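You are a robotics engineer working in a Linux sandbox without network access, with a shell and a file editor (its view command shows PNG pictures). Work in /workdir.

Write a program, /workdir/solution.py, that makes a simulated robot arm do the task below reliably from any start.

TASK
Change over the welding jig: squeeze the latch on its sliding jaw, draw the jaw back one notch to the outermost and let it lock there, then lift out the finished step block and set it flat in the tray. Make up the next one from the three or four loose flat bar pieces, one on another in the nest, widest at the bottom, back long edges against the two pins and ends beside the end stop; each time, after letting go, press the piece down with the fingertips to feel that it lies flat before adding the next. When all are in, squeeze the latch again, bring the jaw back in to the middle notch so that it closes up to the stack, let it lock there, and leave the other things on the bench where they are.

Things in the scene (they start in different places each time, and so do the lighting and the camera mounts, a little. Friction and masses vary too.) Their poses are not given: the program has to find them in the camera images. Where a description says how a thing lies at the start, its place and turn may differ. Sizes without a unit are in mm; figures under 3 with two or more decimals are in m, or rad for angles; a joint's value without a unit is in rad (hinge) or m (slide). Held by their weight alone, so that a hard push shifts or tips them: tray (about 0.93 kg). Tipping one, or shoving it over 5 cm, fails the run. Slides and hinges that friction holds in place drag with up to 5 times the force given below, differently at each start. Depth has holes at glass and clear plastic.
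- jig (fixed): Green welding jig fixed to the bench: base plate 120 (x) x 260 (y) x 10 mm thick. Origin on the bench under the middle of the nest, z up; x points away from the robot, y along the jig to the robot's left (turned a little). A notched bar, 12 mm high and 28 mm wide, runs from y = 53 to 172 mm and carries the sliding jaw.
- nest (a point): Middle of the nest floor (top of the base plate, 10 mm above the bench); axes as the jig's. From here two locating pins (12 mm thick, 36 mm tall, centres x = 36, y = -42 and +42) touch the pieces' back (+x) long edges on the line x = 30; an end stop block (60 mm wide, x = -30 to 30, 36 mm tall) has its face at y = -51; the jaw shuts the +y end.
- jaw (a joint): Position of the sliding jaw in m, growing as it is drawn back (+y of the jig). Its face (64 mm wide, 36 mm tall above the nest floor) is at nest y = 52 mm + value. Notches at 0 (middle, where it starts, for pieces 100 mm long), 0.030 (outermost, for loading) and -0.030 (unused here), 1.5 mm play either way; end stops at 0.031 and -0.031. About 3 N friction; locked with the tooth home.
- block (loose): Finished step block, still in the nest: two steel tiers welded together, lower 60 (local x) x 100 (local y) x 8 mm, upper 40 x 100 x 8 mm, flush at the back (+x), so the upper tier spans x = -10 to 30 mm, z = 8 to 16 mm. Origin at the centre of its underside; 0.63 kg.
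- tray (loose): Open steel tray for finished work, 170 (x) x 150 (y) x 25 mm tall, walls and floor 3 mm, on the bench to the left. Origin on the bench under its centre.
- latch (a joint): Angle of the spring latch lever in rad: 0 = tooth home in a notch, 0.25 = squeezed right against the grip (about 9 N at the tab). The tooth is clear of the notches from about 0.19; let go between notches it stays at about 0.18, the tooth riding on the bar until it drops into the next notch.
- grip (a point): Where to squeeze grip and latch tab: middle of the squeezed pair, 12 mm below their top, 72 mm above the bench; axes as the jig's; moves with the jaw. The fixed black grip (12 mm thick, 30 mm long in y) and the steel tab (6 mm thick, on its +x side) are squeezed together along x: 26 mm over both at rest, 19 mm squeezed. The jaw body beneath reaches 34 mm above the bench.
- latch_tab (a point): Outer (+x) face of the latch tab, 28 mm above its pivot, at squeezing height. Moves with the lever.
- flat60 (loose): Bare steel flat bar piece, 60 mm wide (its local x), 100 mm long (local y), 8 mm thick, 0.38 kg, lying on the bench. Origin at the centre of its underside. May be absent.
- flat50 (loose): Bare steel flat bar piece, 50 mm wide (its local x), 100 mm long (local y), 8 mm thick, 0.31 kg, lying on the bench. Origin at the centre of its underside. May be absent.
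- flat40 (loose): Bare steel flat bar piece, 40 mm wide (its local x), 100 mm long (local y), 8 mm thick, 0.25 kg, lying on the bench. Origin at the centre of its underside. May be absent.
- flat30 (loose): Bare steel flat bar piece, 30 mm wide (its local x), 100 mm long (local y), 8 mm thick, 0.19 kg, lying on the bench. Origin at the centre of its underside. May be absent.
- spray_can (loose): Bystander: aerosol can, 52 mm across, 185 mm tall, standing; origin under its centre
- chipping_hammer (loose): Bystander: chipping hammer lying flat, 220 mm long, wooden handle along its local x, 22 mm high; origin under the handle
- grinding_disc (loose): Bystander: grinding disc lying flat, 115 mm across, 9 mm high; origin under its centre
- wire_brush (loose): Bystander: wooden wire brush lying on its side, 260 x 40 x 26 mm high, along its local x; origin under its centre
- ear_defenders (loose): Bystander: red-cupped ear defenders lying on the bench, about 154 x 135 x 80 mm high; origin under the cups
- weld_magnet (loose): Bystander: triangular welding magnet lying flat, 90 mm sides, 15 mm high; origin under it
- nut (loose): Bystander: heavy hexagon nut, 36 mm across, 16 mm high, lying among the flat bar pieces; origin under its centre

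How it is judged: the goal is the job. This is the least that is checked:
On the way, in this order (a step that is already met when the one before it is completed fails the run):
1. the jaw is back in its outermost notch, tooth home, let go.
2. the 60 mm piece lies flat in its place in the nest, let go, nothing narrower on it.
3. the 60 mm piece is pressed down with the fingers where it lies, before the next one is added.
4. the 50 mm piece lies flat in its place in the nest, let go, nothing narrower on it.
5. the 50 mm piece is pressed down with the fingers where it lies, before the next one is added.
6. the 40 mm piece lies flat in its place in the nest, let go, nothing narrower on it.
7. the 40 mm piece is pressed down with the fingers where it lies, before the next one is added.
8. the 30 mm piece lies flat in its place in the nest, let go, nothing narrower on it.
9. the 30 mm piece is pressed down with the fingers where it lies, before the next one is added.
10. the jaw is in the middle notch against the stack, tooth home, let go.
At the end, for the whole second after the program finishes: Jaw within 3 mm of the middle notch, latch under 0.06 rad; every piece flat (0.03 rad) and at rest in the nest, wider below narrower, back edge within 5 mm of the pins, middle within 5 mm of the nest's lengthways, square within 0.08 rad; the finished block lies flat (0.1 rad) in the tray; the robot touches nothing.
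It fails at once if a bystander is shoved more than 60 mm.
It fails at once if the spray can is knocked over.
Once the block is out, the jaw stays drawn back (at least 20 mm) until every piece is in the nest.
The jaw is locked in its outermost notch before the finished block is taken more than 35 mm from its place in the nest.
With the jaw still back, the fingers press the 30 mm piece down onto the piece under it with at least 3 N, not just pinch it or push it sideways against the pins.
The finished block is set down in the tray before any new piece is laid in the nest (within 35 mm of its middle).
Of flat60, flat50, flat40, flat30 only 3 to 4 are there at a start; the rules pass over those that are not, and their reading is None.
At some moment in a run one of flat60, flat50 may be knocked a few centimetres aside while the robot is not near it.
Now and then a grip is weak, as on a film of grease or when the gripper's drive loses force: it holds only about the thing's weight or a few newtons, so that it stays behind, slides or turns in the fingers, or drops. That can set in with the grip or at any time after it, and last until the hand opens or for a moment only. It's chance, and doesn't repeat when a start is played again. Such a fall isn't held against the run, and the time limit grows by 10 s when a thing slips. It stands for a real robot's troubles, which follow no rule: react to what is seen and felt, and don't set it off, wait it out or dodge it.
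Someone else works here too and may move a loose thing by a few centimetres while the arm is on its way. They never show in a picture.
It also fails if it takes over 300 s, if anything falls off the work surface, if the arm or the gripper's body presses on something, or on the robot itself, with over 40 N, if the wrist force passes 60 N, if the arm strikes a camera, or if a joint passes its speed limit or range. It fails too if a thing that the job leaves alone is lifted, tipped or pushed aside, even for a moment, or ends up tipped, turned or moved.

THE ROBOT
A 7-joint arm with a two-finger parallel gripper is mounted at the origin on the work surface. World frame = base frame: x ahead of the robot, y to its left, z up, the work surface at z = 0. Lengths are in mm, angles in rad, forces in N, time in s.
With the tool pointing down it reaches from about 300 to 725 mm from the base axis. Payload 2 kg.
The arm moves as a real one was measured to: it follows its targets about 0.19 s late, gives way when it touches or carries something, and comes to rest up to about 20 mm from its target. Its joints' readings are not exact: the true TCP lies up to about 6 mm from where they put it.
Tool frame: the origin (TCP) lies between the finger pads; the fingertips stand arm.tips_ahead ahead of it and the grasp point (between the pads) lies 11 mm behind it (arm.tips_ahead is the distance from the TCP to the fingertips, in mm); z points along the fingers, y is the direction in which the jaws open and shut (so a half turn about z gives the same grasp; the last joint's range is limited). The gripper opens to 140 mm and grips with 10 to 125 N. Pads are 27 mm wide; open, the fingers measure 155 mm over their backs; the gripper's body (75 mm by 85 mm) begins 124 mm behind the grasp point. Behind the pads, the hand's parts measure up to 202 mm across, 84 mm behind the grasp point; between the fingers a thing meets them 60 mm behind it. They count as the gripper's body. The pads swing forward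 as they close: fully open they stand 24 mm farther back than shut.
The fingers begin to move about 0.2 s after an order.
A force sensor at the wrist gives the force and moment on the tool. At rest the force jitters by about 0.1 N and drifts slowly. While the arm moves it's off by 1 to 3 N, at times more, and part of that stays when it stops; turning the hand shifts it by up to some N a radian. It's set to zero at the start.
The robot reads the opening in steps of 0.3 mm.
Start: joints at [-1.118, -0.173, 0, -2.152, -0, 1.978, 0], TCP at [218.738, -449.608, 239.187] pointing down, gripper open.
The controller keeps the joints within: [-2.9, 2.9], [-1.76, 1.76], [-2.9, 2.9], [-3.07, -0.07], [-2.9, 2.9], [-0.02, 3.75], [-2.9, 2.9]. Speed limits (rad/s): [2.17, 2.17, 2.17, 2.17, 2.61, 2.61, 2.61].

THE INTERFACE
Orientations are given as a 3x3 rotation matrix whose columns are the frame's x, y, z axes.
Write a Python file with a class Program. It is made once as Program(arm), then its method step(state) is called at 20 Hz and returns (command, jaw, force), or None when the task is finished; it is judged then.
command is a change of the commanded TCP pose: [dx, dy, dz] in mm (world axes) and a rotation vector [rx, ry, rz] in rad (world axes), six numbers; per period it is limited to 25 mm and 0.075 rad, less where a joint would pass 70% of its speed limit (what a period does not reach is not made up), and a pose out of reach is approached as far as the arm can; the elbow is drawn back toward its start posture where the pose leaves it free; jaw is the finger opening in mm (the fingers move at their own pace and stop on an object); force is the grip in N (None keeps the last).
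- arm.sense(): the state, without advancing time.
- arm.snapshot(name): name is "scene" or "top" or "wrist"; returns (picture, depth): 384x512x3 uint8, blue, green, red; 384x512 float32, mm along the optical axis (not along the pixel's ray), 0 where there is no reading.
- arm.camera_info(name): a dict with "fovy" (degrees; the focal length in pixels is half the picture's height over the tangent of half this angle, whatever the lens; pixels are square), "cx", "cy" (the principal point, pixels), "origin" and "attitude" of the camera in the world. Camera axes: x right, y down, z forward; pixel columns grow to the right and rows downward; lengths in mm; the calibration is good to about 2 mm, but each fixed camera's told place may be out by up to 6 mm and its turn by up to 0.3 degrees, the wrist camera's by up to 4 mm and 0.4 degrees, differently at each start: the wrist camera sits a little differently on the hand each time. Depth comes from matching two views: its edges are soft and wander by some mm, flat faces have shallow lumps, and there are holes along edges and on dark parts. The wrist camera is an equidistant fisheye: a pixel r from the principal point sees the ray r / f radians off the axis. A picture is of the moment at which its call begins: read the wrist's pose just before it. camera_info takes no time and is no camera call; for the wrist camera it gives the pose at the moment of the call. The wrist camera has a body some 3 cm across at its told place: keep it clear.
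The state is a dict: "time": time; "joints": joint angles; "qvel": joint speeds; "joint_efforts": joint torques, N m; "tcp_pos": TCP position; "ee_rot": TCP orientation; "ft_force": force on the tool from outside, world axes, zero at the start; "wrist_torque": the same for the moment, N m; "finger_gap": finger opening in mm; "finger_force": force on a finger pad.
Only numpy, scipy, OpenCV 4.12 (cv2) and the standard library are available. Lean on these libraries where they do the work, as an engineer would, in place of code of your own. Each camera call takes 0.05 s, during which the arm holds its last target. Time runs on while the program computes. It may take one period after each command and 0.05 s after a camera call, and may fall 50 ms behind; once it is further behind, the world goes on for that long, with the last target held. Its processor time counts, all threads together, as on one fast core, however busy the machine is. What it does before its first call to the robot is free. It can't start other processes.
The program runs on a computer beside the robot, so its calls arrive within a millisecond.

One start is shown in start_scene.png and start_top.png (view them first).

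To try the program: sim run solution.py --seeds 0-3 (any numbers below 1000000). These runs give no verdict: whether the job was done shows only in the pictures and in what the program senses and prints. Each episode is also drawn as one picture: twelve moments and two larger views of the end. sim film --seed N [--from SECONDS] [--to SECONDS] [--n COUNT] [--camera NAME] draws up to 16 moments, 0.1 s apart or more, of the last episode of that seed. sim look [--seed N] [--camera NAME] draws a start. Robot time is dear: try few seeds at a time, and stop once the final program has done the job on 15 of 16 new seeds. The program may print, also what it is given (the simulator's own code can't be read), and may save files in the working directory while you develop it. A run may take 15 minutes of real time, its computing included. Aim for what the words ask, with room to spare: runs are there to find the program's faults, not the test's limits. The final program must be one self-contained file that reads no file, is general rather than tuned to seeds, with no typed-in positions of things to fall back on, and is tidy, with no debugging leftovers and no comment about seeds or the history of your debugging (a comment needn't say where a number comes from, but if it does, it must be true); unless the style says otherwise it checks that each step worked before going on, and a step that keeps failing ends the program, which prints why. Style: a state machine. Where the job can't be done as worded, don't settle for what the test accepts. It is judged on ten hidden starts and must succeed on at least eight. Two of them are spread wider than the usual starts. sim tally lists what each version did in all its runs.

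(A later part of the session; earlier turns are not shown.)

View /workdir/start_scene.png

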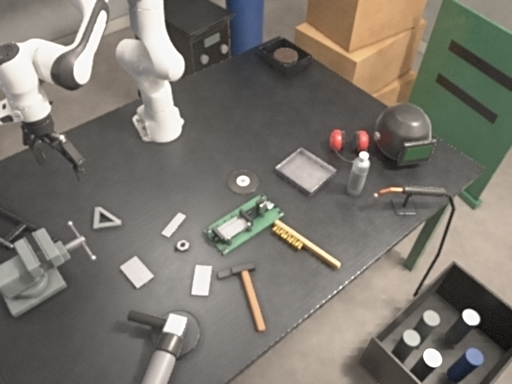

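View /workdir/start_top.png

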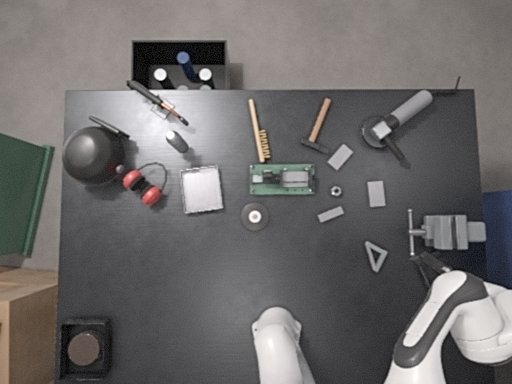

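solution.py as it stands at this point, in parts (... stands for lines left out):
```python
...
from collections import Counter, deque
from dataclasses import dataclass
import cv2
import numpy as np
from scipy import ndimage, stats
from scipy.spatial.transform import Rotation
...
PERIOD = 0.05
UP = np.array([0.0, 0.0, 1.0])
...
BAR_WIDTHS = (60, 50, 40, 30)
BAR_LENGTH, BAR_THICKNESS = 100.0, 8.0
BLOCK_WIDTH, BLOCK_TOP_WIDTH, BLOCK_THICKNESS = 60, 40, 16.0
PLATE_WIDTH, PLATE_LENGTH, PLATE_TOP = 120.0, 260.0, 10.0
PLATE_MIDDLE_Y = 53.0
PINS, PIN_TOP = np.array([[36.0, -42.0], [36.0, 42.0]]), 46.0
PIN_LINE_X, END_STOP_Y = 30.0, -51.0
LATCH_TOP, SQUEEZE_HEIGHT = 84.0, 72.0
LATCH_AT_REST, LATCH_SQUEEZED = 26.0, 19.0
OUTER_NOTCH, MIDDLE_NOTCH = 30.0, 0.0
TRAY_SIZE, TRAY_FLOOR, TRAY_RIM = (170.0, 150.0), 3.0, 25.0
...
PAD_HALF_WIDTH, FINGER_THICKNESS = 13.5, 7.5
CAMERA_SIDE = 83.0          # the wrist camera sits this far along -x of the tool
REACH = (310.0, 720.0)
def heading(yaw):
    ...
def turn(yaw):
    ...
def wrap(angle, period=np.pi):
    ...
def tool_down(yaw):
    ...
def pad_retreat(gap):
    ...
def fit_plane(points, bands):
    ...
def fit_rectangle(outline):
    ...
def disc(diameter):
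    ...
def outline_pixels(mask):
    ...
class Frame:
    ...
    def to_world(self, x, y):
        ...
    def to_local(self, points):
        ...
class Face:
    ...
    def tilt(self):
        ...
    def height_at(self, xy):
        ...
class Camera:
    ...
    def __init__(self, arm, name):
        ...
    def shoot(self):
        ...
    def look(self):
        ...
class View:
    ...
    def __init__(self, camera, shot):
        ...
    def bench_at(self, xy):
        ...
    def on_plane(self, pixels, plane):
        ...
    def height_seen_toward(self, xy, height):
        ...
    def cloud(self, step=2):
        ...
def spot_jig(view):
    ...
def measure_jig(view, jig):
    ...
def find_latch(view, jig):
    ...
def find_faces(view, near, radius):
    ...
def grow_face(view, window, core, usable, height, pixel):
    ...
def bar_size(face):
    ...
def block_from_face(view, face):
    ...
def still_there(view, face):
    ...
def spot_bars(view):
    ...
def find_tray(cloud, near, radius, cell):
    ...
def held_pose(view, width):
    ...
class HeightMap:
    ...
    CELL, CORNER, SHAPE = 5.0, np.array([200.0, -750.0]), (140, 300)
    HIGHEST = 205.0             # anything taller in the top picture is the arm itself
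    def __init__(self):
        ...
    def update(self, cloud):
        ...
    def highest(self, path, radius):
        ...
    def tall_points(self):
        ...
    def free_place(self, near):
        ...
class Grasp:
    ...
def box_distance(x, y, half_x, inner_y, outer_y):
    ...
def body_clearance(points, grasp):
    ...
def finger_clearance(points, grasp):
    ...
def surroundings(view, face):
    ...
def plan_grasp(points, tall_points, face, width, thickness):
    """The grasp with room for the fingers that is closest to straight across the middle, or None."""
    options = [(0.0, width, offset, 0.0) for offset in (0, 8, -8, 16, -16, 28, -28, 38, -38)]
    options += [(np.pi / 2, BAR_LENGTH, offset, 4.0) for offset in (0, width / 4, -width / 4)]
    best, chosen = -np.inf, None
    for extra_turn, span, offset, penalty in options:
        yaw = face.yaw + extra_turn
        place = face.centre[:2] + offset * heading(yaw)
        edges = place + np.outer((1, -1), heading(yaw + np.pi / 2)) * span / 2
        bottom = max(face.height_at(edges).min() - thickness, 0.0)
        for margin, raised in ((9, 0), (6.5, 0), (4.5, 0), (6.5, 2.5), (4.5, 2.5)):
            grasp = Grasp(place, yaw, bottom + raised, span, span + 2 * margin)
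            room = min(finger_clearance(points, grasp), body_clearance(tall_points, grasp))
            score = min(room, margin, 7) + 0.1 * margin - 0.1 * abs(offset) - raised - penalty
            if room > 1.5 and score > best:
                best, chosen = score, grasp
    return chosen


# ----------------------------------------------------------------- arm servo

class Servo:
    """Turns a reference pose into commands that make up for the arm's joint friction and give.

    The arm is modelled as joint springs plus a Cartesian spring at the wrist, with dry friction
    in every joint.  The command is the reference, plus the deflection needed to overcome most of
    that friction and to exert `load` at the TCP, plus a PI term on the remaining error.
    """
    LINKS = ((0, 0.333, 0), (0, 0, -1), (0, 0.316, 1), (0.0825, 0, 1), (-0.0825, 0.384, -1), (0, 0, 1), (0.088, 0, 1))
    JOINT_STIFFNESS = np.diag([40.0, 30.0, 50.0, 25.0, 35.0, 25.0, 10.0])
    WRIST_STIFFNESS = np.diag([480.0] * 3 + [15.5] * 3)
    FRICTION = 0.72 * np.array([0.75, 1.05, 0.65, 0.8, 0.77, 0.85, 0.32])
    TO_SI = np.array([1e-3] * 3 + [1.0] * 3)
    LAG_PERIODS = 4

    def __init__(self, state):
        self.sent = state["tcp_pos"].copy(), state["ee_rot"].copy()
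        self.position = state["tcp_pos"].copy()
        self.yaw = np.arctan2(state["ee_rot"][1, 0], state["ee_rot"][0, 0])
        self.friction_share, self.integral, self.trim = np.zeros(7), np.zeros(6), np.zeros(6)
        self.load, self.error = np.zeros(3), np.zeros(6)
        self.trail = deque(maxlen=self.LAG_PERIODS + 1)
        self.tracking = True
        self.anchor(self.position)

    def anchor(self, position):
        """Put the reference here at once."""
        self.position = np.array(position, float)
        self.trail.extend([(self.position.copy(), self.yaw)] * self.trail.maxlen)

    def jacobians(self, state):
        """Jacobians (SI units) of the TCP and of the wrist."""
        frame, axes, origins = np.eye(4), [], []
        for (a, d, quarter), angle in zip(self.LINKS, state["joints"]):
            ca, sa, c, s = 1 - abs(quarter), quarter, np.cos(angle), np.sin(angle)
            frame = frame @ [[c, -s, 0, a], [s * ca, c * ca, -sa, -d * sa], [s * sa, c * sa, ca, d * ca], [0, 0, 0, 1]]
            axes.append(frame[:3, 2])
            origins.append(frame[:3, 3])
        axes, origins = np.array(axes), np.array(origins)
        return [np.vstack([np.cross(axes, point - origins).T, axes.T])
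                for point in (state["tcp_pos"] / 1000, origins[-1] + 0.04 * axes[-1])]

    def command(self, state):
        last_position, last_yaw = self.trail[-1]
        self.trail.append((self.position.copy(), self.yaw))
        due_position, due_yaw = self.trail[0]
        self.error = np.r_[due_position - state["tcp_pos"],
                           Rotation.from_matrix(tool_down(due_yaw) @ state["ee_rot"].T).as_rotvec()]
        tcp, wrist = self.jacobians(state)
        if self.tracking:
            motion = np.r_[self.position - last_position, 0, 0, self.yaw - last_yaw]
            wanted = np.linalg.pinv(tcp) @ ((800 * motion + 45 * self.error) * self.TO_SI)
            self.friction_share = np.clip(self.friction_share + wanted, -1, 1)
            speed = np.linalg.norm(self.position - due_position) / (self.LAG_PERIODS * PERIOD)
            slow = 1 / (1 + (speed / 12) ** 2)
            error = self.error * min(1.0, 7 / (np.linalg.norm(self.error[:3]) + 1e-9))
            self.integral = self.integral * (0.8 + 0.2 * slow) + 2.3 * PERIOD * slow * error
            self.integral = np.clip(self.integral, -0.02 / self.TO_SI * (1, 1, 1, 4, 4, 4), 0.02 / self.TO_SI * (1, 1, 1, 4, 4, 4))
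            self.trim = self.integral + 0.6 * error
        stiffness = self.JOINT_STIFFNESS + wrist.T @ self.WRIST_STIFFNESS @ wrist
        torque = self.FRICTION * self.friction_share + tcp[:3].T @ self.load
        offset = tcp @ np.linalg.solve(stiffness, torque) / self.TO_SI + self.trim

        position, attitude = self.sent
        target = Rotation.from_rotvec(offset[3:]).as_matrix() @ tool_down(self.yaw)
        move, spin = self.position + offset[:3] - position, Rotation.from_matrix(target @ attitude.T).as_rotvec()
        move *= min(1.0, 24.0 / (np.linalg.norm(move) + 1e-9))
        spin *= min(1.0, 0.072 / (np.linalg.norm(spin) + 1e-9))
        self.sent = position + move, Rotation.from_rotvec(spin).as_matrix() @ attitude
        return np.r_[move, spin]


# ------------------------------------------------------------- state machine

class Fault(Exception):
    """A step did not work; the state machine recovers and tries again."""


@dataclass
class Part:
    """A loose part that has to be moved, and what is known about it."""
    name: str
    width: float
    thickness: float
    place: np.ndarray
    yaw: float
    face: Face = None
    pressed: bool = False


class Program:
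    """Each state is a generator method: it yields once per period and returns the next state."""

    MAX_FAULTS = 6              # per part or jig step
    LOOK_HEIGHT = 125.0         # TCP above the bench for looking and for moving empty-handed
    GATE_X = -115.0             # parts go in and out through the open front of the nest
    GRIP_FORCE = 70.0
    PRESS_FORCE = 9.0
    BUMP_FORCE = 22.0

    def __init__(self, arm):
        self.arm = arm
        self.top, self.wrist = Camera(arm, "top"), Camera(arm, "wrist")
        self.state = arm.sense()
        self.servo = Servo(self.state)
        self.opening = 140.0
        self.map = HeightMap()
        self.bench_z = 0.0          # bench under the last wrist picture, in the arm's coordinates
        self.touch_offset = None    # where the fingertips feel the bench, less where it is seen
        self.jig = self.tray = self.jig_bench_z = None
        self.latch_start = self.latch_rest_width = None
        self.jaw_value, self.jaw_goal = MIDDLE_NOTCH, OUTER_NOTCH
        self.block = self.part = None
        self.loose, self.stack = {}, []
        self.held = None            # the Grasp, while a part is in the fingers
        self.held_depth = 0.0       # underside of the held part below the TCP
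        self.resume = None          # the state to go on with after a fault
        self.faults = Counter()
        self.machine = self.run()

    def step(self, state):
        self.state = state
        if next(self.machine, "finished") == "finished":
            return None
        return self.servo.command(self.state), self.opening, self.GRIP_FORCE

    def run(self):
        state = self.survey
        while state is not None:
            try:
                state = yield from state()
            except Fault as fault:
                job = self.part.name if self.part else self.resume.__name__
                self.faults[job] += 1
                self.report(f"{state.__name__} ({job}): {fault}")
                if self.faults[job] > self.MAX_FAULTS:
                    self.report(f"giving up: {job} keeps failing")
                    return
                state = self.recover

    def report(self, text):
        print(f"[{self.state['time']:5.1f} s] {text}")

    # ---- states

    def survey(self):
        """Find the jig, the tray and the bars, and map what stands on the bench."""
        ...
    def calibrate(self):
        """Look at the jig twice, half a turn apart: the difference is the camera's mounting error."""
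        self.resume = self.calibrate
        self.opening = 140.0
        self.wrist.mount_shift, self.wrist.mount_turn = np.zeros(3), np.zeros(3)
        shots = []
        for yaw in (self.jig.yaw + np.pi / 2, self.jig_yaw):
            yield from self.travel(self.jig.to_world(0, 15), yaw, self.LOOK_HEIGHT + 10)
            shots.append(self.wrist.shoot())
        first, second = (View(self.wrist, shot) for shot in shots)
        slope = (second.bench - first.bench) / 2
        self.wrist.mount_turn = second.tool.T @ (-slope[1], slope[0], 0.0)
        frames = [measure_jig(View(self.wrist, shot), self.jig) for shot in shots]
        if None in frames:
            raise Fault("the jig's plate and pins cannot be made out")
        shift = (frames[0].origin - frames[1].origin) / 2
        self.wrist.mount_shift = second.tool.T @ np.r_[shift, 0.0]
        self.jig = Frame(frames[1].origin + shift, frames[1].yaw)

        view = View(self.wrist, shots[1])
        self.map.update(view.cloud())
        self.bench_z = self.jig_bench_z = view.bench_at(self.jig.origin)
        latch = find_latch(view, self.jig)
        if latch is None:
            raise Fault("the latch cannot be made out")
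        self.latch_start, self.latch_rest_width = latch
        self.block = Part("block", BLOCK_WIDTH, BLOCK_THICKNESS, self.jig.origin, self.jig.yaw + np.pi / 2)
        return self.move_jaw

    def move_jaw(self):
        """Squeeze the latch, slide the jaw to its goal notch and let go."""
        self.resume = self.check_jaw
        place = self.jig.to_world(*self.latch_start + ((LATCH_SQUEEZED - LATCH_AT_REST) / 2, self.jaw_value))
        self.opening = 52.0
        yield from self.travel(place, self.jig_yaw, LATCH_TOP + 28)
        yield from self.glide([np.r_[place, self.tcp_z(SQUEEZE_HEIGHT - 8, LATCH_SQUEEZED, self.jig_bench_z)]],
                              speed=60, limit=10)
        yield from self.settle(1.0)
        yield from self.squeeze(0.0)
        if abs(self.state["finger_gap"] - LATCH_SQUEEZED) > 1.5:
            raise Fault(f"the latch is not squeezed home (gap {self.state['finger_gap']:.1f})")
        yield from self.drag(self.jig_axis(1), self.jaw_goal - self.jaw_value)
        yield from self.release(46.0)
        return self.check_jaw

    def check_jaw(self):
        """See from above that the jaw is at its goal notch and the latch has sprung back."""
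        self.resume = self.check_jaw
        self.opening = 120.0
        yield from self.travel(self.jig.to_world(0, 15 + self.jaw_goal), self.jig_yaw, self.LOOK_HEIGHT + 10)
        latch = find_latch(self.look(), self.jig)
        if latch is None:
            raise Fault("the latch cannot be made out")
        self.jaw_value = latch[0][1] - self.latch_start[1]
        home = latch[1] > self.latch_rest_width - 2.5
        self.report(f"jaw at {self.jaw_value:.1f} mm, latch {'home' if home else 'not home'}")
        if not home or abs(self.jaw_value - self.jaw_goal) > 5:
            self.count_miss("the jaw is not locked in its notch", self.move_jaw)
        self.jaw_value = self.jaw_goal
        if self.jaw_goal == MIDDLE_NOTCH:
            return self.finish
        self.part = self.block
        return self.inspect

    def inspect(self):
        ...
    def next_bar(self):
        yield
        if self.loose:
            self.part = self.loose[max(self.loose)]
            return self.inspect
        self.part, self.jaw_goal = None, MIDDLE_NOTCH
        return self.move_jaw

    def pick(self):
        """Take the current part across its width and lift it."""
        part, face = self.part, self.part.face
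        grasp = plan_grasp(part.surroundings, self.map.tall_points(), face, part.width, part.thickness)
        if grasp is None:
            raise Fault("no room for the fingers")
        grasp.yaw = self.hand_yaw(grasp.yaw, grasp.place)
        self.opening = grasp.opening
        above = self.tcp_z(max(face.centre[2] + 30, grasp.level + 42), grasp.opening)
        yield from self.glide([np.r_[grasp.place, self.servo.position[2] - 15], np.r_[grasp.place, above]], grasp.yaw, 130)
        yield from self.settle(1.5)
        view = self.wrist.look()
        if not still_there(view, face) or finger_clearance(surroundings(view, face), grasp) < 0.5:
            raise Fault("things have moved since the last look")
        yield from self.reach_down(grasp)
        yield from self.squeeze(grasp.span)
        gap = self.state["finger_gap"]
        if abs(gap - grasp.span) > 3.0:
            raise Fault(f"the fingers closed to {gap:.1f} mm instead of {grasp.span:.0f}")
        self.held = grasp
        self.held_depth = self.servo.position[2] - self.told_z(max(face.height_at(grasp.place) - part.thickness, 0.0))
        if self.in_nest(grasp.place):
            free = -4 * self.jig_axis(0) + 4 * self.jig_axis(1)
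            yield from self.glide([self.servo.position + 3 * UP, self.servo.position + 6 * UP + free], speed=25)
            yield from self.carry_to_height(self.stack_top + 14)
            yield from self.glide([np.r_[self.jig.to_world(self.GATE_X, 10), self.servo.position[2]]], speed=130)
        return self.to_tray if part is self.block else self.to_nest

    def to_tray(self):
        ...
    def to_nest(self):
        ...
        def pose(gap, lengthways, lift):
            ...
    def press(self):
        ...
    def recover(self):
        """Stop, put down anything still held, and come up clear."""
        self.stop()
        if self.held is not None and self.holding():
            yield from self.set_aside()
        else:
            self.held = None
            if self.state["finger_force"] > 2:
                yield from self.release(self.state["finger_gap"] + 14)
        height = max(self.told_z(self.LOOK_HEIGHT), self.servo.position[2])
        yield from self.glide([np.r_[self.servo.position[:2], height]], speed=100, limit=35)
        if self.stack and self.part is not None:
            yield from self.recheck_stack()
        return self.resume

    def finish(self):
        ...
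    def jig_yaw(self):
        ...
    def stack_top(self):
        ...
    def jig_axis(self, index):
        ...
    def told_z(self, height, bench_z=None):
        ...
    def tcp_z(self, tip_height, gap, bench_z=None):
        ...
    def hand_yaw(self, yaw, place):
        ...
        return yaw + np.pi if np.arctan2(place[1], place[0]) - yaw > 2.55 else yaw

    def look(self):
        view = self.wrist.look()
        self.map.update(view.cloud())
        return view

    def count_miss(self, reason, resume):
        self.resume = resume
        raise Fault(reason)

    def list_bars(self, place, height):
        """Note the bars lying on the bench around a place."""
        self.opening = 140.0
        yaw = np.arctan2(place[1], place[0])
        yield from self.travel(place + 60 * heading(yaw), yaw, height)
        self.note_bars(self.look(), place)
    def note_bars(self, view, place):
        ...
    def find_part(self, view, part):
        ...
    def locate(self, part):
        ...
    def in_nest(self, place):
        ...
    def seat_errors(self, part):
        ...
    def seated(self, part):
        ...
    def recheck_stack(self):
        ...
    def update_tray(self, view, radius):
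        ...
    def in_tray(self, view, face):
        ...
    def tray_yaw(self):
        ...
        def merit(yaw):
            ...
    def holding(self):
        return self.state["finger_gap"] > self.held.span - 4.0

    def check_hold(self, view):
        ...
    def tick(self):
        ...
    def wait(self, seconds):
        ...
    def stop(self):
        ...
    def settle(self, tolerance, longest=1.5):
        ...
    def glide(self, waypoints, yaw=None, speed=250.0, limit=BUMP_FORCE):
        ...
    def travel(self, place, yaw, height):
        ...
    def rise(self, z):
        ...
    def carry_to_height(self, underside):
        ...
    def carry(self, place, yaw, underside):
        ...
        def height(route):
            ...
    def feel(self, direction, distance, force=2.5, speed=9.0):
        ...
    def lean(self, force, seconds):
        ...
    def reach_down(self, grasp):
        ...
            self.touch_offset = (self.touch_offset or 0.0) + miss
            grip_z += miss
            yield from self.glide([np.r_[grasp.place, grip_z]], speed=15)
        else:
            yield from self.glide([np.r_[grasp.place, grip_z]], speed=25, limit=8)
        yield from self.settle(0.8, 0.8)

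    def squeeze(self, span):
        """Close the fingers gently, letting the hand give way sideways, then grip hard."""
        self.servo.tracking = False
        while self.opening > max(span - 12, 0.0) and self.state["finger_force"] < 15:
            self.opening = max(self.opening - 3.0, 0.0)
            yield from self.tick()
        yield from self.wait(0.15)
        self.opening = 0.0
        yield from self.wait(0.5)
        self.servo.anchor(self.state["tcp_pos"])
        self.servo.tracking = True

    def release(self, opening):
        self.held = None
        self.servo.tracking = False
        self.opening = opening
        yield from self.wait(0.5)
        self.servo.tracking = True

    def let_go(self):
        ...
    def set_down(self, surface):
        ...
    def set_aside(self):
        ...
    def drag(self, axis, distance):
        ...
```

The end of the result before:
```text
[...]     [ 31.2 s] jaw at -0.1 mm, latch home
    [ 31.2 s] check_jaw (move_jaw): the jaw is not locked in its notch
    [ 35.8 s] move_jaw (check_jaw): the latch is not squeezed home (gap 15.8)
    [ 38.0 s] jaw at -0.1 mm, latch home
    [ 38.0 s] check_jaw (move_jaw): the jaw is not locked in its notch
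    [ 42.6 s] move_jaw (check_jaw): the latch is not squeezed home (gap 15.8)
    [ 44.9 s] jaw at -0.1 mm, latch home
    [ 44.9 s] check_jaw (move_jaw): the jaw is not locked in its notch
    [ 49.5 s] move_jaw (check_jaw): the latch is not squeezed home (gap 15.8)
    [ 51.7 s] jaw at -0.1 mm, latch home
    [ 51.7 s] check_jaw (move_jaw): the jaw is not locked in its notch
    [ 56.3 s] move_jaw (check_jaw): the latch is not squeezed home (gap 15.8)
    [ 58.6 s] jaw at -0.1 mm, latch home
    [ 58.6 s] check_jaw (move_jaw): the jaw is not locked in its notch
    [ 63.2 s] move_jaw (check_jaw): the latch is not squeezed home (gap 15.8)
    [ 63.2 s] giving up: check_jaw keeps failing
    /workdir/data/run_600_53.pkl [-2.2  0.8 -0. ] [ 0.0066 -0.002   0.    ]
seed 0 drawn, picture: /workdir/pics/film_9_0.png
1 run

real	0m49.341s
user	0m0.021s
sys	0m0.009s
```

```bash
cd /workdir; cat > dev/lg.py <<'E'
import pickle,sys,numpy as np
np.set_printoptions(precision=1,suppress=True,linewidth=220,floatmode='fixed')
d=pickle.load(open('data/run_%s.pkl'%sys.argv[1],'rb'));o,y=d['jig'];R=np.array([[np.cos(y),-np.sin(y),0],[np.sin(y),np.cos(y),0],[0,0,1]])
if len(sys.argv)==2:
    w=None
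    for l in d['log']:
        if l['where']!=w: w=l['where'];print('%.1f %s'%(l['time'],w),end=' | ')
    sys.exit()
a,b,k=float(sys.argv[2]),float(sys.argv[3]),int(sys.argv[4])
for l in [l for l in d['log'] if a<=l['time']<=b][::k]:
    print('%.2f %-22s'%(l['time'],l['where'][-22:]),(l['tcp_pos']-[*o,0])@R,'e',l['err'][:3]@R,(l['err'][3:]@R*1e3).astype(int),'F',l['ft_force']@R,'L',l['load']@R,'g %.0f %.1f %.0f'%(l['opening'],l['finger_gap'],l['finger_force']))
E
python3 dev/lg.py 600_53 17 23 2; sim film --seed 0 --from 20.5 --to 22.5 --n 6 --camera wrist
```

```text
17.02 calibrate/travel/glide [  0.5  17.3 134.6] e [1.9 0.0 0.4] [ 0 -5 -2] F [ 0.9 -0.4  0.3] L [0.0 0.0 0.0] g 140 139.9 0
17.12 calibrate/travel/glide [  0.5  17.2 134.6] e [1.9 0.1 0.4] [ 1 -5  4] F [ 1.3 -0.0  0.6] L [0.0 0.0 0.0] g 140 139.9 0
17.22 ate/travel/settle/wait [  0.6  16.9 134.6] e [1.9 0.4 0.4] [ 2 -5 13] F [ 1.5 -0.6 -0.2] L [0.0 0.0 0.0] g 140 139.9 0
17.32 ate/travel/settle/wait [  0.7  16.7 134.6] e [1.7 0.6 0.4] [ 3 -4 20] F [ 1.4 -0.5 -0.0] L [0.0 0.0 0.0] g 140 139.9 0
17.42 move_jaw/travel/glide  [  1.1  16.8 134.7] e [1.3 0.5 0.3] [ 3 -3 23] F [ 1.5 -0.8 -0.3] L [0.0 0.0 0.0] g 52 139.9 0
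17.57 move_jaw/travel/glide  [  1.5  18.0 134.6] e [ 0.9 -0.7  0.4] [ 1 -2 20] F [ 1.4 -0.5 -0.5] L [0.0 0.0 0.0] g 52 139.9 0
17.67 move_jaw/travel/glide  [  1.4  19.7 134.6] e [ 1.1 -1.3  0.2] [ 0 -1 18] F [ 1.2 -1.0 -0.2] L [0.0 0.0 0.0] g 52 139.9 0
17.77 move_jaw/travel/glide  [  1.0  23.9 134.5] e [ 1.9  0.0 -0.8] [-2 -2 14] F [ 1.3 -1.2 -0.4] L [0.0 0.0 0.0] g 52 117.7 0
17.87 move_jaw/travel/glide  [  0.4  32.0 133.4] e [ 3.2  1.9 -1.7] [-4 -3  9] F [ 1.7 -1.0 -0.1] L [0.0 0.0 0.0] g 52 92.7 0
17.97 move_jaw/travel/glide  [  0.3  45.0 130.7] e [ 4.3  3.3 -1.9] [-7 -4  6] F [ 1.2 -0.4  0.9] L [0.0 0.0 0.0] g 52 67.6 0
18.07 move_jaw/travel/glide  [  1.0  61.9 126.6] e [ 4.8  3.6 -1.8] [-9 -6  5] F [ 1.1 -0.2  0.3] L [0.0 0.0 0.0] g 52 52.0 0
18.17 move_jaw/travel/glide  [  2.1  79.8 121.5] e [ 5.0  2.8 -0.7] [-9 -7  3] F [ 1.4 -0.7 -0.6] L [0.0 0.0 0.0] g 52 52.0 0
18.27 move_jaw/travel/glide  [  3.2  95.4 116.6] e [4.8 1.1 0.8] [-6 -7  1] F [ 1.4 -0.1 -0.5] L [0.0 0.0 0.0] g 52 52.0 0
18.37 jaw/travel/settle/wait [  4.5 105.8 112.8] e [4.2 0.1 2.2] [ 0 -7  0] F [1.6 0.3 0.5] L [0.0 0.0 0.0] g 52 52.0 0
18.47 jaw/travel/settle/wait [  6.0 110.5 110.7] e [3.1 0.4 2.8] [ 4 -6 -1] F [ 1.5  0.4 -0.5] L [0.0 0.0 0.0] g 52 52.0 0
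18.57 move_jaw/glide         [  7.2 111.1 110.3] e [1.9 0.6 2.7] [ 5 -5 -1] F [ 1.4 -0.2 -0.0] L [0.0 0.0 0.0] g 52 52.0 0
18.67 move_jaw/glide         [  8.1 110.7 111.0] e [1.0 1.0 2.1] [ 5 -3  0] F [ 1.4 -0.6  0.1] L [0.0 0.0 0.0] g 52 52.0 0
18.77 move_jaw/glide         [  8.4 110.2 110.9] e [0.7 1.5 1.2] [ 4 -3  0] F [ 1.3 -0.7  0.3] L [0.0 0.0 0.0] g 52 52.0 0
18.87 move_jaw/glide         [  7.9 110.6 109.3] e [ 1.2  1.1 -2.0] [ 3 -4  0] F [ 1.3 -0.2  0.3] L [0.0 0.0 0.0] g 52 52.0 0
18.97 move_jaw/glide         [  7.1 111.3 105.0] e [ 2.0  0.4 -3.4] [ 1 -4  0] F [ 1.4 -0.4  0.2] L [0.0 0.0 0.0] g 52 52.0 0
19.07 move_jaw/glide         [  6.6 111.5  98.0] e [ 2.5  0.2 -2.1] [ 1 -5  0] F [ 0.8 -0.7  0.1] L [0.0 0.0 0.0] g 52 52.0 0
19.17 move_jaw/glide         [  6.4 111.2  90.0] e [2.7 0.5 0.2] [ 1 -7  0] F [ 1.2 -0.7  0.1] L [0.0 0.0 0.0] g 52 52.0 0
19.27 move_jaw/glide         [  6.6 110.8  82.9] e [2.5 0.9 1.6] [ 1 -8  0] F [ 0.8 -0.5 -0.4] L [0.0 0.0 0.0] g 52 52.0 0
19.37 move_jaw/settle/wait   [  6.9 110.8  77.4] e [2.2 0.9 1.4] [ 1 -8  1] F [ 1.4 -0.7 -0.6] L [0.0 0.0 0.0] g 52 52.0 0
19.47 move_jaw/settle/wait   [  7.0 111.0  73.4] e [2.1 0.7 0.6] [ 0 -7  0] F [ 1.2 -0.6 -0.3] L [0.0 0.0 0.0] g 52 52.0 0
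19.57 move_jaw/settle        [  6.8 111.3  71.3] e [2.3 0.4 1.8] [ 0 -8  0] F [ 1.6 -0.5 -0.1] L [0.0 0.0 0.0] g 52 52.0 0
19.67 move_jaw/settle        [  6.8 111.7  70.9] e [2.3 0.1 2.1] [ 0 -7  0] F [ 1.4 -0.2 -0.1] L [0.0 0.0 0.0] g 52 52.0 0
19.77 move_jaw/settle        [  7.3 111.9  71.0] e [ 1.8 -0.1  2.0] [-1 -6  0] F [ 1.5 -0.4  0.3] L [0.0 0.0 0.0] g 52 52.0 0
19.87 move_jaw/settle        [  7.7 111.5  71.1] e [1.4 0.2 1.9] [-1 -5  0] F [ 1.3 -0.7  0.1] L [0.0 0.0 0.0] g 52 52.0 0
19.97 move_jaw/settle        [  8.1 110.6  71.1] e [1.0 1.1 1.9] [ 1 -4 -1] F [ 1.5 -0.7  0.2] L [0.0 0.0 0.0] g 52 52.0 0
20.07 move_jaw/settle        [  8.4 109.9  71.1] e [0.7 1.8 1.9] [ 3 -3 -3] F [ 1.5 -0.4 -0.0] L [0.0 0.0 0.0] g 52 52.0 0
20.17 move_jaw/settle        [  8.4 110.2  71.1] e [0.7 1.5 1.9] [ 3 -2 -4] F [ 1.5 -0.5  0.1] L [0.0 0.0 0.0] g 52 52.0 0
20.27 move_jaw/settle        [  8.3 110.9  71.1] e [0.8 0.8 1.9] [ 2 -2 -1] F [ 1.5 -0.6  0.0] L [0.0 0.0 0.0] g 52 52.0 0
20.37 move_jaw/settle        [  8.2 111.7  71.4] e [0.9 0.0 1.6] [ 1 -2  0] F [ 1.3 -0.7  0.1] L [0.0 0.0 0.0] g 52 52.0 0
20.47 move_jaw/settle        [  8.3 112.2  72.0] e [ 0.8 -0.5  1.1] [ 0 -2  1] F [ 1.4 -0.6 -0.0] L [0.0 0.0 0.0] g 52 52.0 0
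20.57 move_jaw/settle        [  8.5 112.3  72.5] e [ 0.6 -0.6  0.5] [ 0 -1  1] F [ 1.6 -0.5 -0.0] L [0.0 0.0 0.0] g 52 52.0 0
20.67 move_jaw/squeeze       [  8.7 112.1  72.8] e [ 0.4 -0.4  0.3] [-1 -1  2] F [ 1.7 -0.5 -0.1] L [0.0 0.0 0.0] g 49 52.0 0
20.77 move_jaw/squeeze       [  8.8 111.7  72.8] e [0.3 0.0 0.3] [-1 -1  2] F [ 1.4 -0.5 -0.1] L [0.0 0.0 0.0] g 43 52.0 0
20.87 move_jaw/squeeze       [  8.9 111.4  72.7] e [0.2 0.3 0.3] [ 0 -1  1] F [ 1.5 -0.5 -0.1] L [0.0 0.0 0.0] g 37 52.0 0
20.97 move_jaw/squeeze       [  8.9 111.4  72.7] e [0.2 0.3 0.3] [ 0 -1  0] F [ 1.6 -0.5 -0.1] L [0.0 0.0 0.0] g 31 46.2 0
21.07 move_jaw/squeeze       [  8.8 111.5  72.7] e [0.3 0.2 0.3] [ 0 -1  0] F [ 1.5 -0.4 -0.0] L [0.0 0.0 0.0] g 25 40.1 0
21.17 move_jaw/squeeze       [  9.4 111.5  72.8] e [-0.3  0.2  0.2] [0 0 0] F [ 1.6 -0.7  0.2] L [0.0 0.0 0.0] g 19 34.1 0
21.27 move_jaw/squeeze       [ 12.2 111.3  73.6] e [-3.1  0.4 -0.6] [-1  7  0] F [ 3.5  0.1 -0.5] L [0.0 0.0 0.0] g 13 28.2 0
21.37 move_jaw/squeeze       [ 11.8 111.4  74.0] e [-2.6  0.3 -1.0] [-2  7 -1] F [ 1.3 -0.8 -0.8] L [0.0 0.0 0.0] g 7 22.4 9
21.47 move_jaw/squeeze/wait  [ 10.1 111.4  74.2] e [-1.0  0.3 -1.2] [-1  5 -1] F [-0.3 -0.9  0.8] L [0.0 0.0 0.0] g 7 17.7 43
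21.57 move_jaw/squeeze/wait  [  9.8 111.4  74.4] e [-0.7  0.3 -1.4] [ 0  6 -1] F [-1.0 -0.8 -0.3] L [0.0 0.0 0.0] g 0 15.8 68
21.67 move_jaw/squeeze/wait  [  9.8 111.4  74.4] e [-0.7  0.4 -1.3] [ 0  6 -1] F [-1.0 -0.9  0.3] L [0.0 0.0 0.0] g 0 15.8 68
21.77 move_jaw/squeeze/wait  [  9.8 111.4  74.4] e [-0.7  0.3 -1.3] [ 0  6 -1] F [-1.0 -0.8  0.4] L [0.0 0.0 0.0] g 0 15.8 68
21.87 move_jaw/squeeze/wait  [  9.8 111.4  74.4] e [-0.7  0.3 -1.3] [ 0  6 -1] F [-0.9 -0.9  0.4] L [0.0 0.0 0.0] g 0 15.8 68
21.97 move_jaw/squeeze/wait  [  9.8 111.4  74.4] e [-0.7  0.3 -1.3] [ 0  6 -1] F [-1.0 -0.9  0.4] L [0.0 0.0 0.0] g 0 15.8 68
22.07 recover/release/wait   [  9.8 111.4  74.4] e [0.0 0.0 0.0] [0 6 0] F [-0.9 -0.9  0.4] L [0.0 0.0 0.0] g 30 15.8 68
22.17 recover/release/wait   [  9.8 111.4  74.4] e [-0.0  0.0 -0.0] [0 6 0] F [-0.9 -0.8 -0.0] L [0.0 0.0 0.0] g 30 15.8 68
22.27 recover/release/wait   [  9.8 111.4  74.4] e [-0.0  0.0 -0.0] [0 6 0] F [-0.9 -0.6 -0.2] L [0.0 0.0 0.0] g 30 15.8 68
22.37 recover/release/wait   [ 12.6 111.0  74.3] e [-2.8  0.3  0.1] [-2 13  0] F [ 2.3 -0.0  0.5] L [0.0 0.0 0.0] g 30 29.8 0
22.47 recover/release/wait   [ 12.6 110.9  74.3] e [-2.8  0.5  0.1] [-2 13  0] F [ 1.3 -0.4  0.0] L [0.0 0.0 0.0] g 30 29.8 0
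22.57 recover/glide          [ 12.5 111.2  74.3] e [-2.7  0.1  0.1] [-3 13  0] F [ 1.4 -0.4  0.1] L [0.0 0.0 0.0] g 30 29.8 0
22.67 recover/glide          [ 12.3 111.6  74.2] e [-2.4 -0.2  0.1] [-3 12  0] F [ 2.4 -0.2  0.3] L [0.0 0.0 0.0] g 30 29.8 0
22.77 recover/glide          [ 10.4 111.3  74.6] e [-0.6  0.1  0.8] [-1  5  0] F [ 5.6  0.8 -3.9] L [0.0 0.0 0.0] g 30 29.8 2
22.87 recover/glide          [ 10.8 110.9  76.0] e [-0.9  0.4  4.0] [0 4 0] F [ 5.3  0.9 -3.9] L [0.0 0.0 0.0] g 30 29.8 2
22.97 recover/glide          [ 11.3 110.0  79.7] e [-1.5  1.4  8.8] [3 0 0] F [ 2.8 -0.1 -2.9] L [0.0 0.0 0.0] g 30 29.8 1
picture: /workdir/pics/part_0_0.png
```

```bash
cd /workdir; python3 - <<'E'
s=open('dev/part2.py').read()
def R(a,b):
    global s
    assert s.count(a)==1,a
    s=s.replace(a,b)
a=s.index('    def run(self):');b=s.index('    def report(')
s=s[:a]+'''    def run(self):
        state, trouble = self.survey, None
        while state is not None:
            job = self.part.name if self.part else "jig"
            self.tries[state.__name__, job, self.jaw_goal] += 1
            if state != self.inspect and self.tries[state.__name__, job, self.jaw_goal] > self.MAX_TRIES:
                self.report(f"giving up on {job}: {state.__name__} keeps failing (last fault: {trouble})")
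                return
            try:
                state = yield from state()
            except Fault as fault:
                trouble = fault
                self.report(f"{job}, {state.__name__}: {fault}")
                state = self.recover

'''+s[b:]
R("    MAX_FAULTS = 6              # per part or jig step\n","    MAX_TRIES = 8               # of one state for one part\n")
R("self.faults = Counter()","self.tries = Counter()")
R('''            self.count_miss("the jaw is not locked in its notch", self.move_jaw)''','''            return self.move_jaw''')
R('''    def count_miss(self, reason, resume):
        self.resume = resume
        raise Fault(reason)

''','')
R("GRIP_FORCE = 70.0","PART_GRIP, LATCH_GRIP = 60.0, 40.0")
R("self.opening, self.GRIP_FORCE","self.opening, self.grip")
R("        self.opening = 140.0\n        self.map =","        self.opening, self.grip = 140.0, self.PART_GRIP\n        self.map =")
R("self.squeeze(0.0)","self.squeeze(LATCH_SQUEEZED, self.LATCH_GRIP)")
R("self.squeeze(grasp.span)","self.squeeze(grasp.span, self.PART_GRIP)")
R("def squeeze(self, span):","def squeeze(self, span, force):")
R("        self.servo.tracking = False\n        while","        self.servo.tracking, self.grip = False, force\n        while")
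R('''if abs(self.state["finger_gap"] - LATCH_SQUEEZED) > 1.5:''','''if not -5.0 < self.state["finger_gap"] - LATCH_SQUEEZED < 1.0:''')
R("if abs(gap - grasp.span) > 3.0:","if not -5.0 < gap - grasp.span < 2.0:")
R("self.held.span - 4.0","self.held.span - 6.5")
R('''self.state["finger_gap"] + 14''','''self.state["finger_gap"] + (18 if self.part else 30)''')
open('dev/part2.py','w').write(s)
E
cat > dev/go.sh <<'E'
cd /workdir; cat dev/part1.py dev/part2.py > solution.py; cat solution.py dev/hook.py > dev/logged.py; sim run dev/logged.py --seeds $1
E
bash dev/go.sh 0
```

```text
seed 0: ran (52.42 s, 0.17 s of it while the program computed)
  peaks (forces smoothed over 0.04 s; joint_speed as a share of its limit): {'wrist_N': 12.52, 'joint_speed': 0.46}
  printed:
    [  9.6 s] bars found: [60, 50, 30]
    [ 28.4 s] jaw at 29.3 mm, latch home
    [ 30.9 s] block, pick: things have moved since the last look
    [ 33.6 s] block, pick: things have moved since the last look
    [ 36.3 s] block, pick: things have moved since the last look
    [ 39.0 s] block, pick: things have moved since the last look
    [ 41.7 s] block, pick: things have moved since the last look
    [ 44.3 s] block, pick: things have moved since the last look
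    [ 47.0 s] block, pick: things have moved since the last look
    [ 49.7 s] block, pick: things have moved since the last look
    [ 51.0 s] giving up on block: pick keeps failing (last fault: things have moved since the last look)
    /workdir/data/run_600_53.pkl [-2.2  0.8 -0. ] [ 0.0066 -0.002   0.    ]
seed 0 drawn, picture: /workdir/pics/film_10_0.png
1 run
```

```bash
cd /workdir; python3 dev/lg.py 600_53 21.3 27.5 3; cat > dev/ld.py <<'E'
import sys,pickle;sys.path.insert(0,'/workdir')
from solution import *
np.set_printoptions(precision=2,suppress=True,linewidth=200)
class A:
    def __init__(s,i):s.i=i
    def camera_info(s,n):return s.i
def load(n):
    d=pickle.load(open('/workdir/data/run_%s.pkl'%n,'rb'));return d,Frame(*d['jig'])
def view(sh):
    c=Camera(A(sh[4][1]),sh[0]);c.mount_shift,c.mount_turn=sh[2:4];return View(c,sh[4])
def show(vs,k=1.5):
    o=[]
    for v in vs:
        z=cv2.applyColorMap(np.clip((v.height+8)*3.5,0,255).astype(np.uint8),cv2.COLORMAP_TURBO);z[~v.valid]=0
        o.append(cv2.resize(np.hstack([v.picture,z]),None,fx=k,fy=k))
    cv2.imwrite('/workdir/pics/a.png',np.vstack(o))
E
cat > dev/t4.py <<'E'
from ld import *
d,j=load('600_53')
for i,s in enumerate(d['shots'][:9]):print(i,s[1],s[4][0]['time'])
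a,b=view(d['shots'][5]),view(d['shots'][6]);show([a,b])
f=block_from_face(a,find_faces(a,j.origin,100)[0]);print(f,j.to_local(f.centre))
g=plan_grasp(surroundings(a,f),np.zeros((0,3)),f,60,16);print(g,still_there(b,f),finger_clearance(surroundings(b,f),g))
E
python3 dev/t4.py
```

View /workdir/pics/a.png

```text
21.32 move_jaw/squeeze       [ 12.2 111.4  73.6] e [-3.1  0.4 -0.6] [-1  7  0] F [ 3.1  0.3 -0.8] L [0.0 0.0 0.0] g 13 28.2 0
21.47 move_jaw/squeeze/wait  [ 10.5 111.4  74.1] e [-1.3  0.3 -1.0] [-1  5 -1] F [ 1.4 -1.0 -0.2] L [0.0 0.0 0.0] g 7 19.5 16
21.62 move_jaw/squeeze/wait  [ 10.2 111.4  74.2] e [-1.1  0.3 -1.2] [-1  6 -1] F [ 0.2 -0.5 -0.0] L [0.0 0.0 0.0] g 0 18.0 40
21.77 move_jaw/squeeze/wait  [ 10.2 111.4  74.2] e [-1.1  0.3 -1.2] [-1  6 -1] F [ 0.2 -0.5  0.2] L [0.0 0.0 0.0] g 0 18.0 40
21.92 move_jaw/squeeze/wait  [ 10.2 111.4  74.2] e [-1.1  0.3 -1.2] [-1  6 -1] F [ 0.1 -0.6  0.4] L [0.0 0.0 0.0] g 0 18.0 40
22.07 move_jaw/squeeze/wait  [ 10.2 111.4  74.2] e [-1.1  0.3 -1.2] [-1  6 -1] F [ 0.3 -0.6  0.4] L [0.0 0.0 0.0] g 0 18.0 40
22.22 move_jaw/drag          [ 10.2 111.4  74.2] e [ 0.0 -0.0  0.0] [-1  6 -1] F [ 0.3 -0.8  0.4] L [0.0 0.0 0.0] g 0 18.0 40
22.37 move_jaw/drag          [ 10.2 111.4  74.3] e [-0.0  1.7 -0.1] [1 6 0] F [ 0.7 -1.4 -1.3] L [-0.0  0.1  0.0] g 0 18.0 39
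22.52 move_jaw/drag          [ 10.2 111.5  74.2] e [ 0.0  4.3 -0.0] [4 4 0] F [ 0.6 -3.0 -0.5] L [-0.0  0.5  0.0] g 0 18.0 40
22.67 move_jaw/drag          [ 10.1 111.7  74.2] e [ 0.0  5.8 -0.0] [5 2 0] F [ 0.5 -5.2 -0.1] L [-0.0  1.5  0.0] g 0 18.0 41
22.82 move_jaw/drag          [ 10.1 111.8  74.2] e [ 0.0  5.8 -0.0] [5 1 0] F [ 0.6 -7.0 -0.0] L [0.0 2.5 0.0] g 0 18.0 41
22.97 move_jaw/drag          [ 10.1 112.0  74.2] e [ 0.0  5.8 -0.0] [4 0 0] F [ 0.3 -9.0  0.2] L [0.0 3.5 0.0] g 0 18.0 41
23.12 move_jaw/drag          [ 10.1 112.1  74.2] e [ 0.0  5.8 -0.0] [4 0 0] F [  0.2 -10.8   0.4] L [-0.0  4.6  0.0] g 0 18.0 42
23.27 move_jaw/drag          [ 10.1 112.3  74.2] e [ 0.0  5.8 -0.1] [4 0 0] F [  0.1 -12.5   0.5] L [-0.0  5.6  0.0] g 0 18.0 42
23.42 move_jaw/drag          [ 10.1 113.8  74.2] e [ 0.0  4.4 -0.1] [3 0 0] F [  0.2 -12.7   0.5] L [-0.0  6.6  0.0] g 0 18.0 42
23.57 move_jaw/drag          [ 10.1 117.5  74.2] e [ 0.0  1.5 -0.1] [1 0 0] F [  0.8 -12.6   0.4] L [0.0 7.2 0.0] g 0 18.0 42
23.72 move_jaw/drag          [ 10.2 120.0  74.2] e [ 0.0  1.7 -0.1] [0 0 0] F [  0.2 -12.4   0.8] L [0.0 7.5 0.0] g 0 18.0 42
23.87 move_jaw/drag          [ 10.2 120.2  74.2] e [ 0.0  4.1 -0.1] [0 0 0] F [  0.1 -12.7   0.8] L [0.0 7.9 0.0] g 0 18.0 42
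24.02 move_jaw/drag          [ 10.2 121.1  74.3] e [ 0.0  5.1 -0.1] [0 0 0] F [  0.0 -12.8   0.6] L [0.0 8.8 0.0] g 0 18.0 42
24.17 move_jaw/drag          [ 10.2 124.2  74.3] e [-0.0  2.5 -0.1] [-1  1  0] F [  0.0 -12.8   0.9] L [-0.0  9.5  0.0] g 0 18.0 42
24.32 move_jaw/drag          [ 10.2 127.5  74.3] e [-0.1  1.3 -0.1] [-2  1  0] F [ -0.1 -12.5   1.1] L [-0.0  9.9  0.0] g 0 18.0 41
24.47 move_jaw/drag          [ 10.2 128.3  74.3] e [-0.1  3.2 -0.1] [0 1 0] F [ -0.4 -12.8   1.0] L [ 0.0 10.2  0.0] g 0 18.0 41
24.62 move_jaw/drag          [ 10.3 129.5  74.3] e [-0.1  4.5 -0.1] [0 1 0] F [ -0.2 -12.6   1.0] L [-0.0 10.9  0.0] g 0 18.0 41
24.77 move_jaw/drag          [ 10.3 132.5  74.3] e [-0.1  2.4 -0.1] [0 2 0] F [ -0.7 -13.0   0.8] L [-0.0 11.6  0.0] g 0 18.0 41
24.92 move_jaw/drag          [ 10.3 136.2  74.3] e [-0.1  0.4 -0.1] [-1  2  0] F [ -0.3 -12.5   0.8] L [ 0.0 11.9  0.0] g 0 18.0 41
25.07 move_jaw/drag          [ 10.3 138.3  74.3] e [-0.1 -0.4 -0.1] [-2  3  0] F [ -0.2 -12.4   0.9] L [-0.0 11.9  0.0] g 0 18.0 41
25.22 move_jaw/drag          [ 10.3 138.7  74.3] e [-0.1  0.2 -0.1] [-1  2  0] F [ -0.4 -12.5   0.8] L [ 0.0 11.8  0.0] g 0 18.0 41
25.37 move_jaw/drag          [ 10.3 138.8  74.3] e [-0.1  0.8 -0.1] [-1  1  0] F [ -0.5 -12.7   0.8] L [-0.0 11.9  0.0] g 0 18.0 41
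25.52 move_jaw/drag          [ 10.3 139.4  74.3] e [-0.1  0.7 -0.1] [-1  1  0] F [ -0.4 -12.8   0.7] L [-0.0 12.1  0.0] g 0 18.0 42
25.67 move_jaw/drag          [ 10.3 140.7  74.3] e [-0.1  0.0 -0.1] [-1  1  0] F [ -0.5 -12.6   0.9] L [ 0.0 12.2  0.0] g 0 18.0 41
25.82 move_jaw/drag/wait     [ 10.3 141.8  74.3] e [ 0.0 -0.3  0.0] [-1  1  0] F [ -0.6 -12.6   0.9] L [0.0 6.1 0.0] g 0 18.0 41
25.97 move_jaw/drag/wait     [ 10.3 141.3  74.2] e [0.0 0.1 0.1] [0 1 0] F [-0.1 -5.9  0.6] L [0.0 0.0 0.0] g 0 18.0 41
26.12 move_jaw/drag/wait     [ 10.3 140.9  74.2] e [-0.0  0.6  0.1] [ 0  1 -1] F [ 0.2 -0.9  0.3] L [0.0 0.0 0.0] g 0 18.0 41
26.27 move_jaw/release/wait  [ 10.3 140.9  74.2] e [0.0 0.6 0.1] [ 0  1 -1] F [ 0.1 -0.7  0.3] L [0.0 0.0 0.0] g 46 18.0 41
26.42 move_jaw/release/wait  [ 10.3 140.9  74.2] e [0.0 0.6 0.1] [ 0  1 -1] F [ 0.2 -0.8  0.2] L [0.0 0.0 0.0] g 46 18.0 41
26.57 move_jaw/release/wait  [ 11.2 140.8  74.0] e [-0.9  0.7  0.3] [1 1 0] F [ 2.0 -0.5  0.2] L [0.0 0.0 0.0] g 46 40.1 0
26.72 move_jaw/release/wait  [  8.7 139.9  72.7] e [1.6 1.6 1.6] [ 4 -6  0] F [ 1.4 -0.7 -0.2] L [0.0 0.0 0.0] g 46 45.9 0
26.87 _jaw/travel/rise/glide [  8.3 139.7  72.5] e [2.0 1.8 1.8] [ 4 -7  0] F [ 1.4 -0.3 -0.1] L [0.0 0.0 0.0] g 46 45.9 0
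27.02 _jaw/travel/rise/glide [  8.9 139.9  73.5] e [1.4 1.5 4.4] [ 4 -6  0] F [ 1.5 -0.9 -0.5] L [0.0 0.0 0.0] g 46 45.9 0
27.17 _jaw/travel/rise/glide [  9.5 140.2  82.0] e [ 0.8  1.3 10.2] [ 4 -7  0] F [ 1.2 -0.8 -1.0] L [0.0 0.0 0.0] g 46 45.9 0
27.32 check_jaw/travel/glide [ 10.0 140.5 100.8] e [0.3 1.0 8.1] [ 4 -6  0] F [ 2.0  0.2 -0.3] L [0.0 0.0 0.0] g 120 45.9 0
27.47 check_jaw/travel/glide [  9.5 140.4 116.1] e [ 0.8  1.1 -0.0] [ 2 -3  0] F [ 1.1 -0.1  1.2] L [0.0 0.0 0.0] g 120 45.9 0
0 survey/look 0.0
1 survey/list_bars/look/look 2.7667
2 survey/list_bars/look/look 4.5167
3 survey/list_bars/look/look 9.6167
4 calibrate 14.0167
5 calibrate 17.4167
6 check_jaw/look/look 28.4167
7 inspect/locate/look/look 29.5667
8 pick/look 30.9167
Face(centre=array([596.35,  46.87,  25.98]), yaw=np.float64(1.522511634114984), width=60, slope=array([-0., -0.])) [-3.15 -6.66]
Grasp(place=array([596.35,  46.87]), yaw=np.float64(1.522511634114984), level=np.float64(9.854506458667284), span=60, opening=78) False -1.7783539458289326
```

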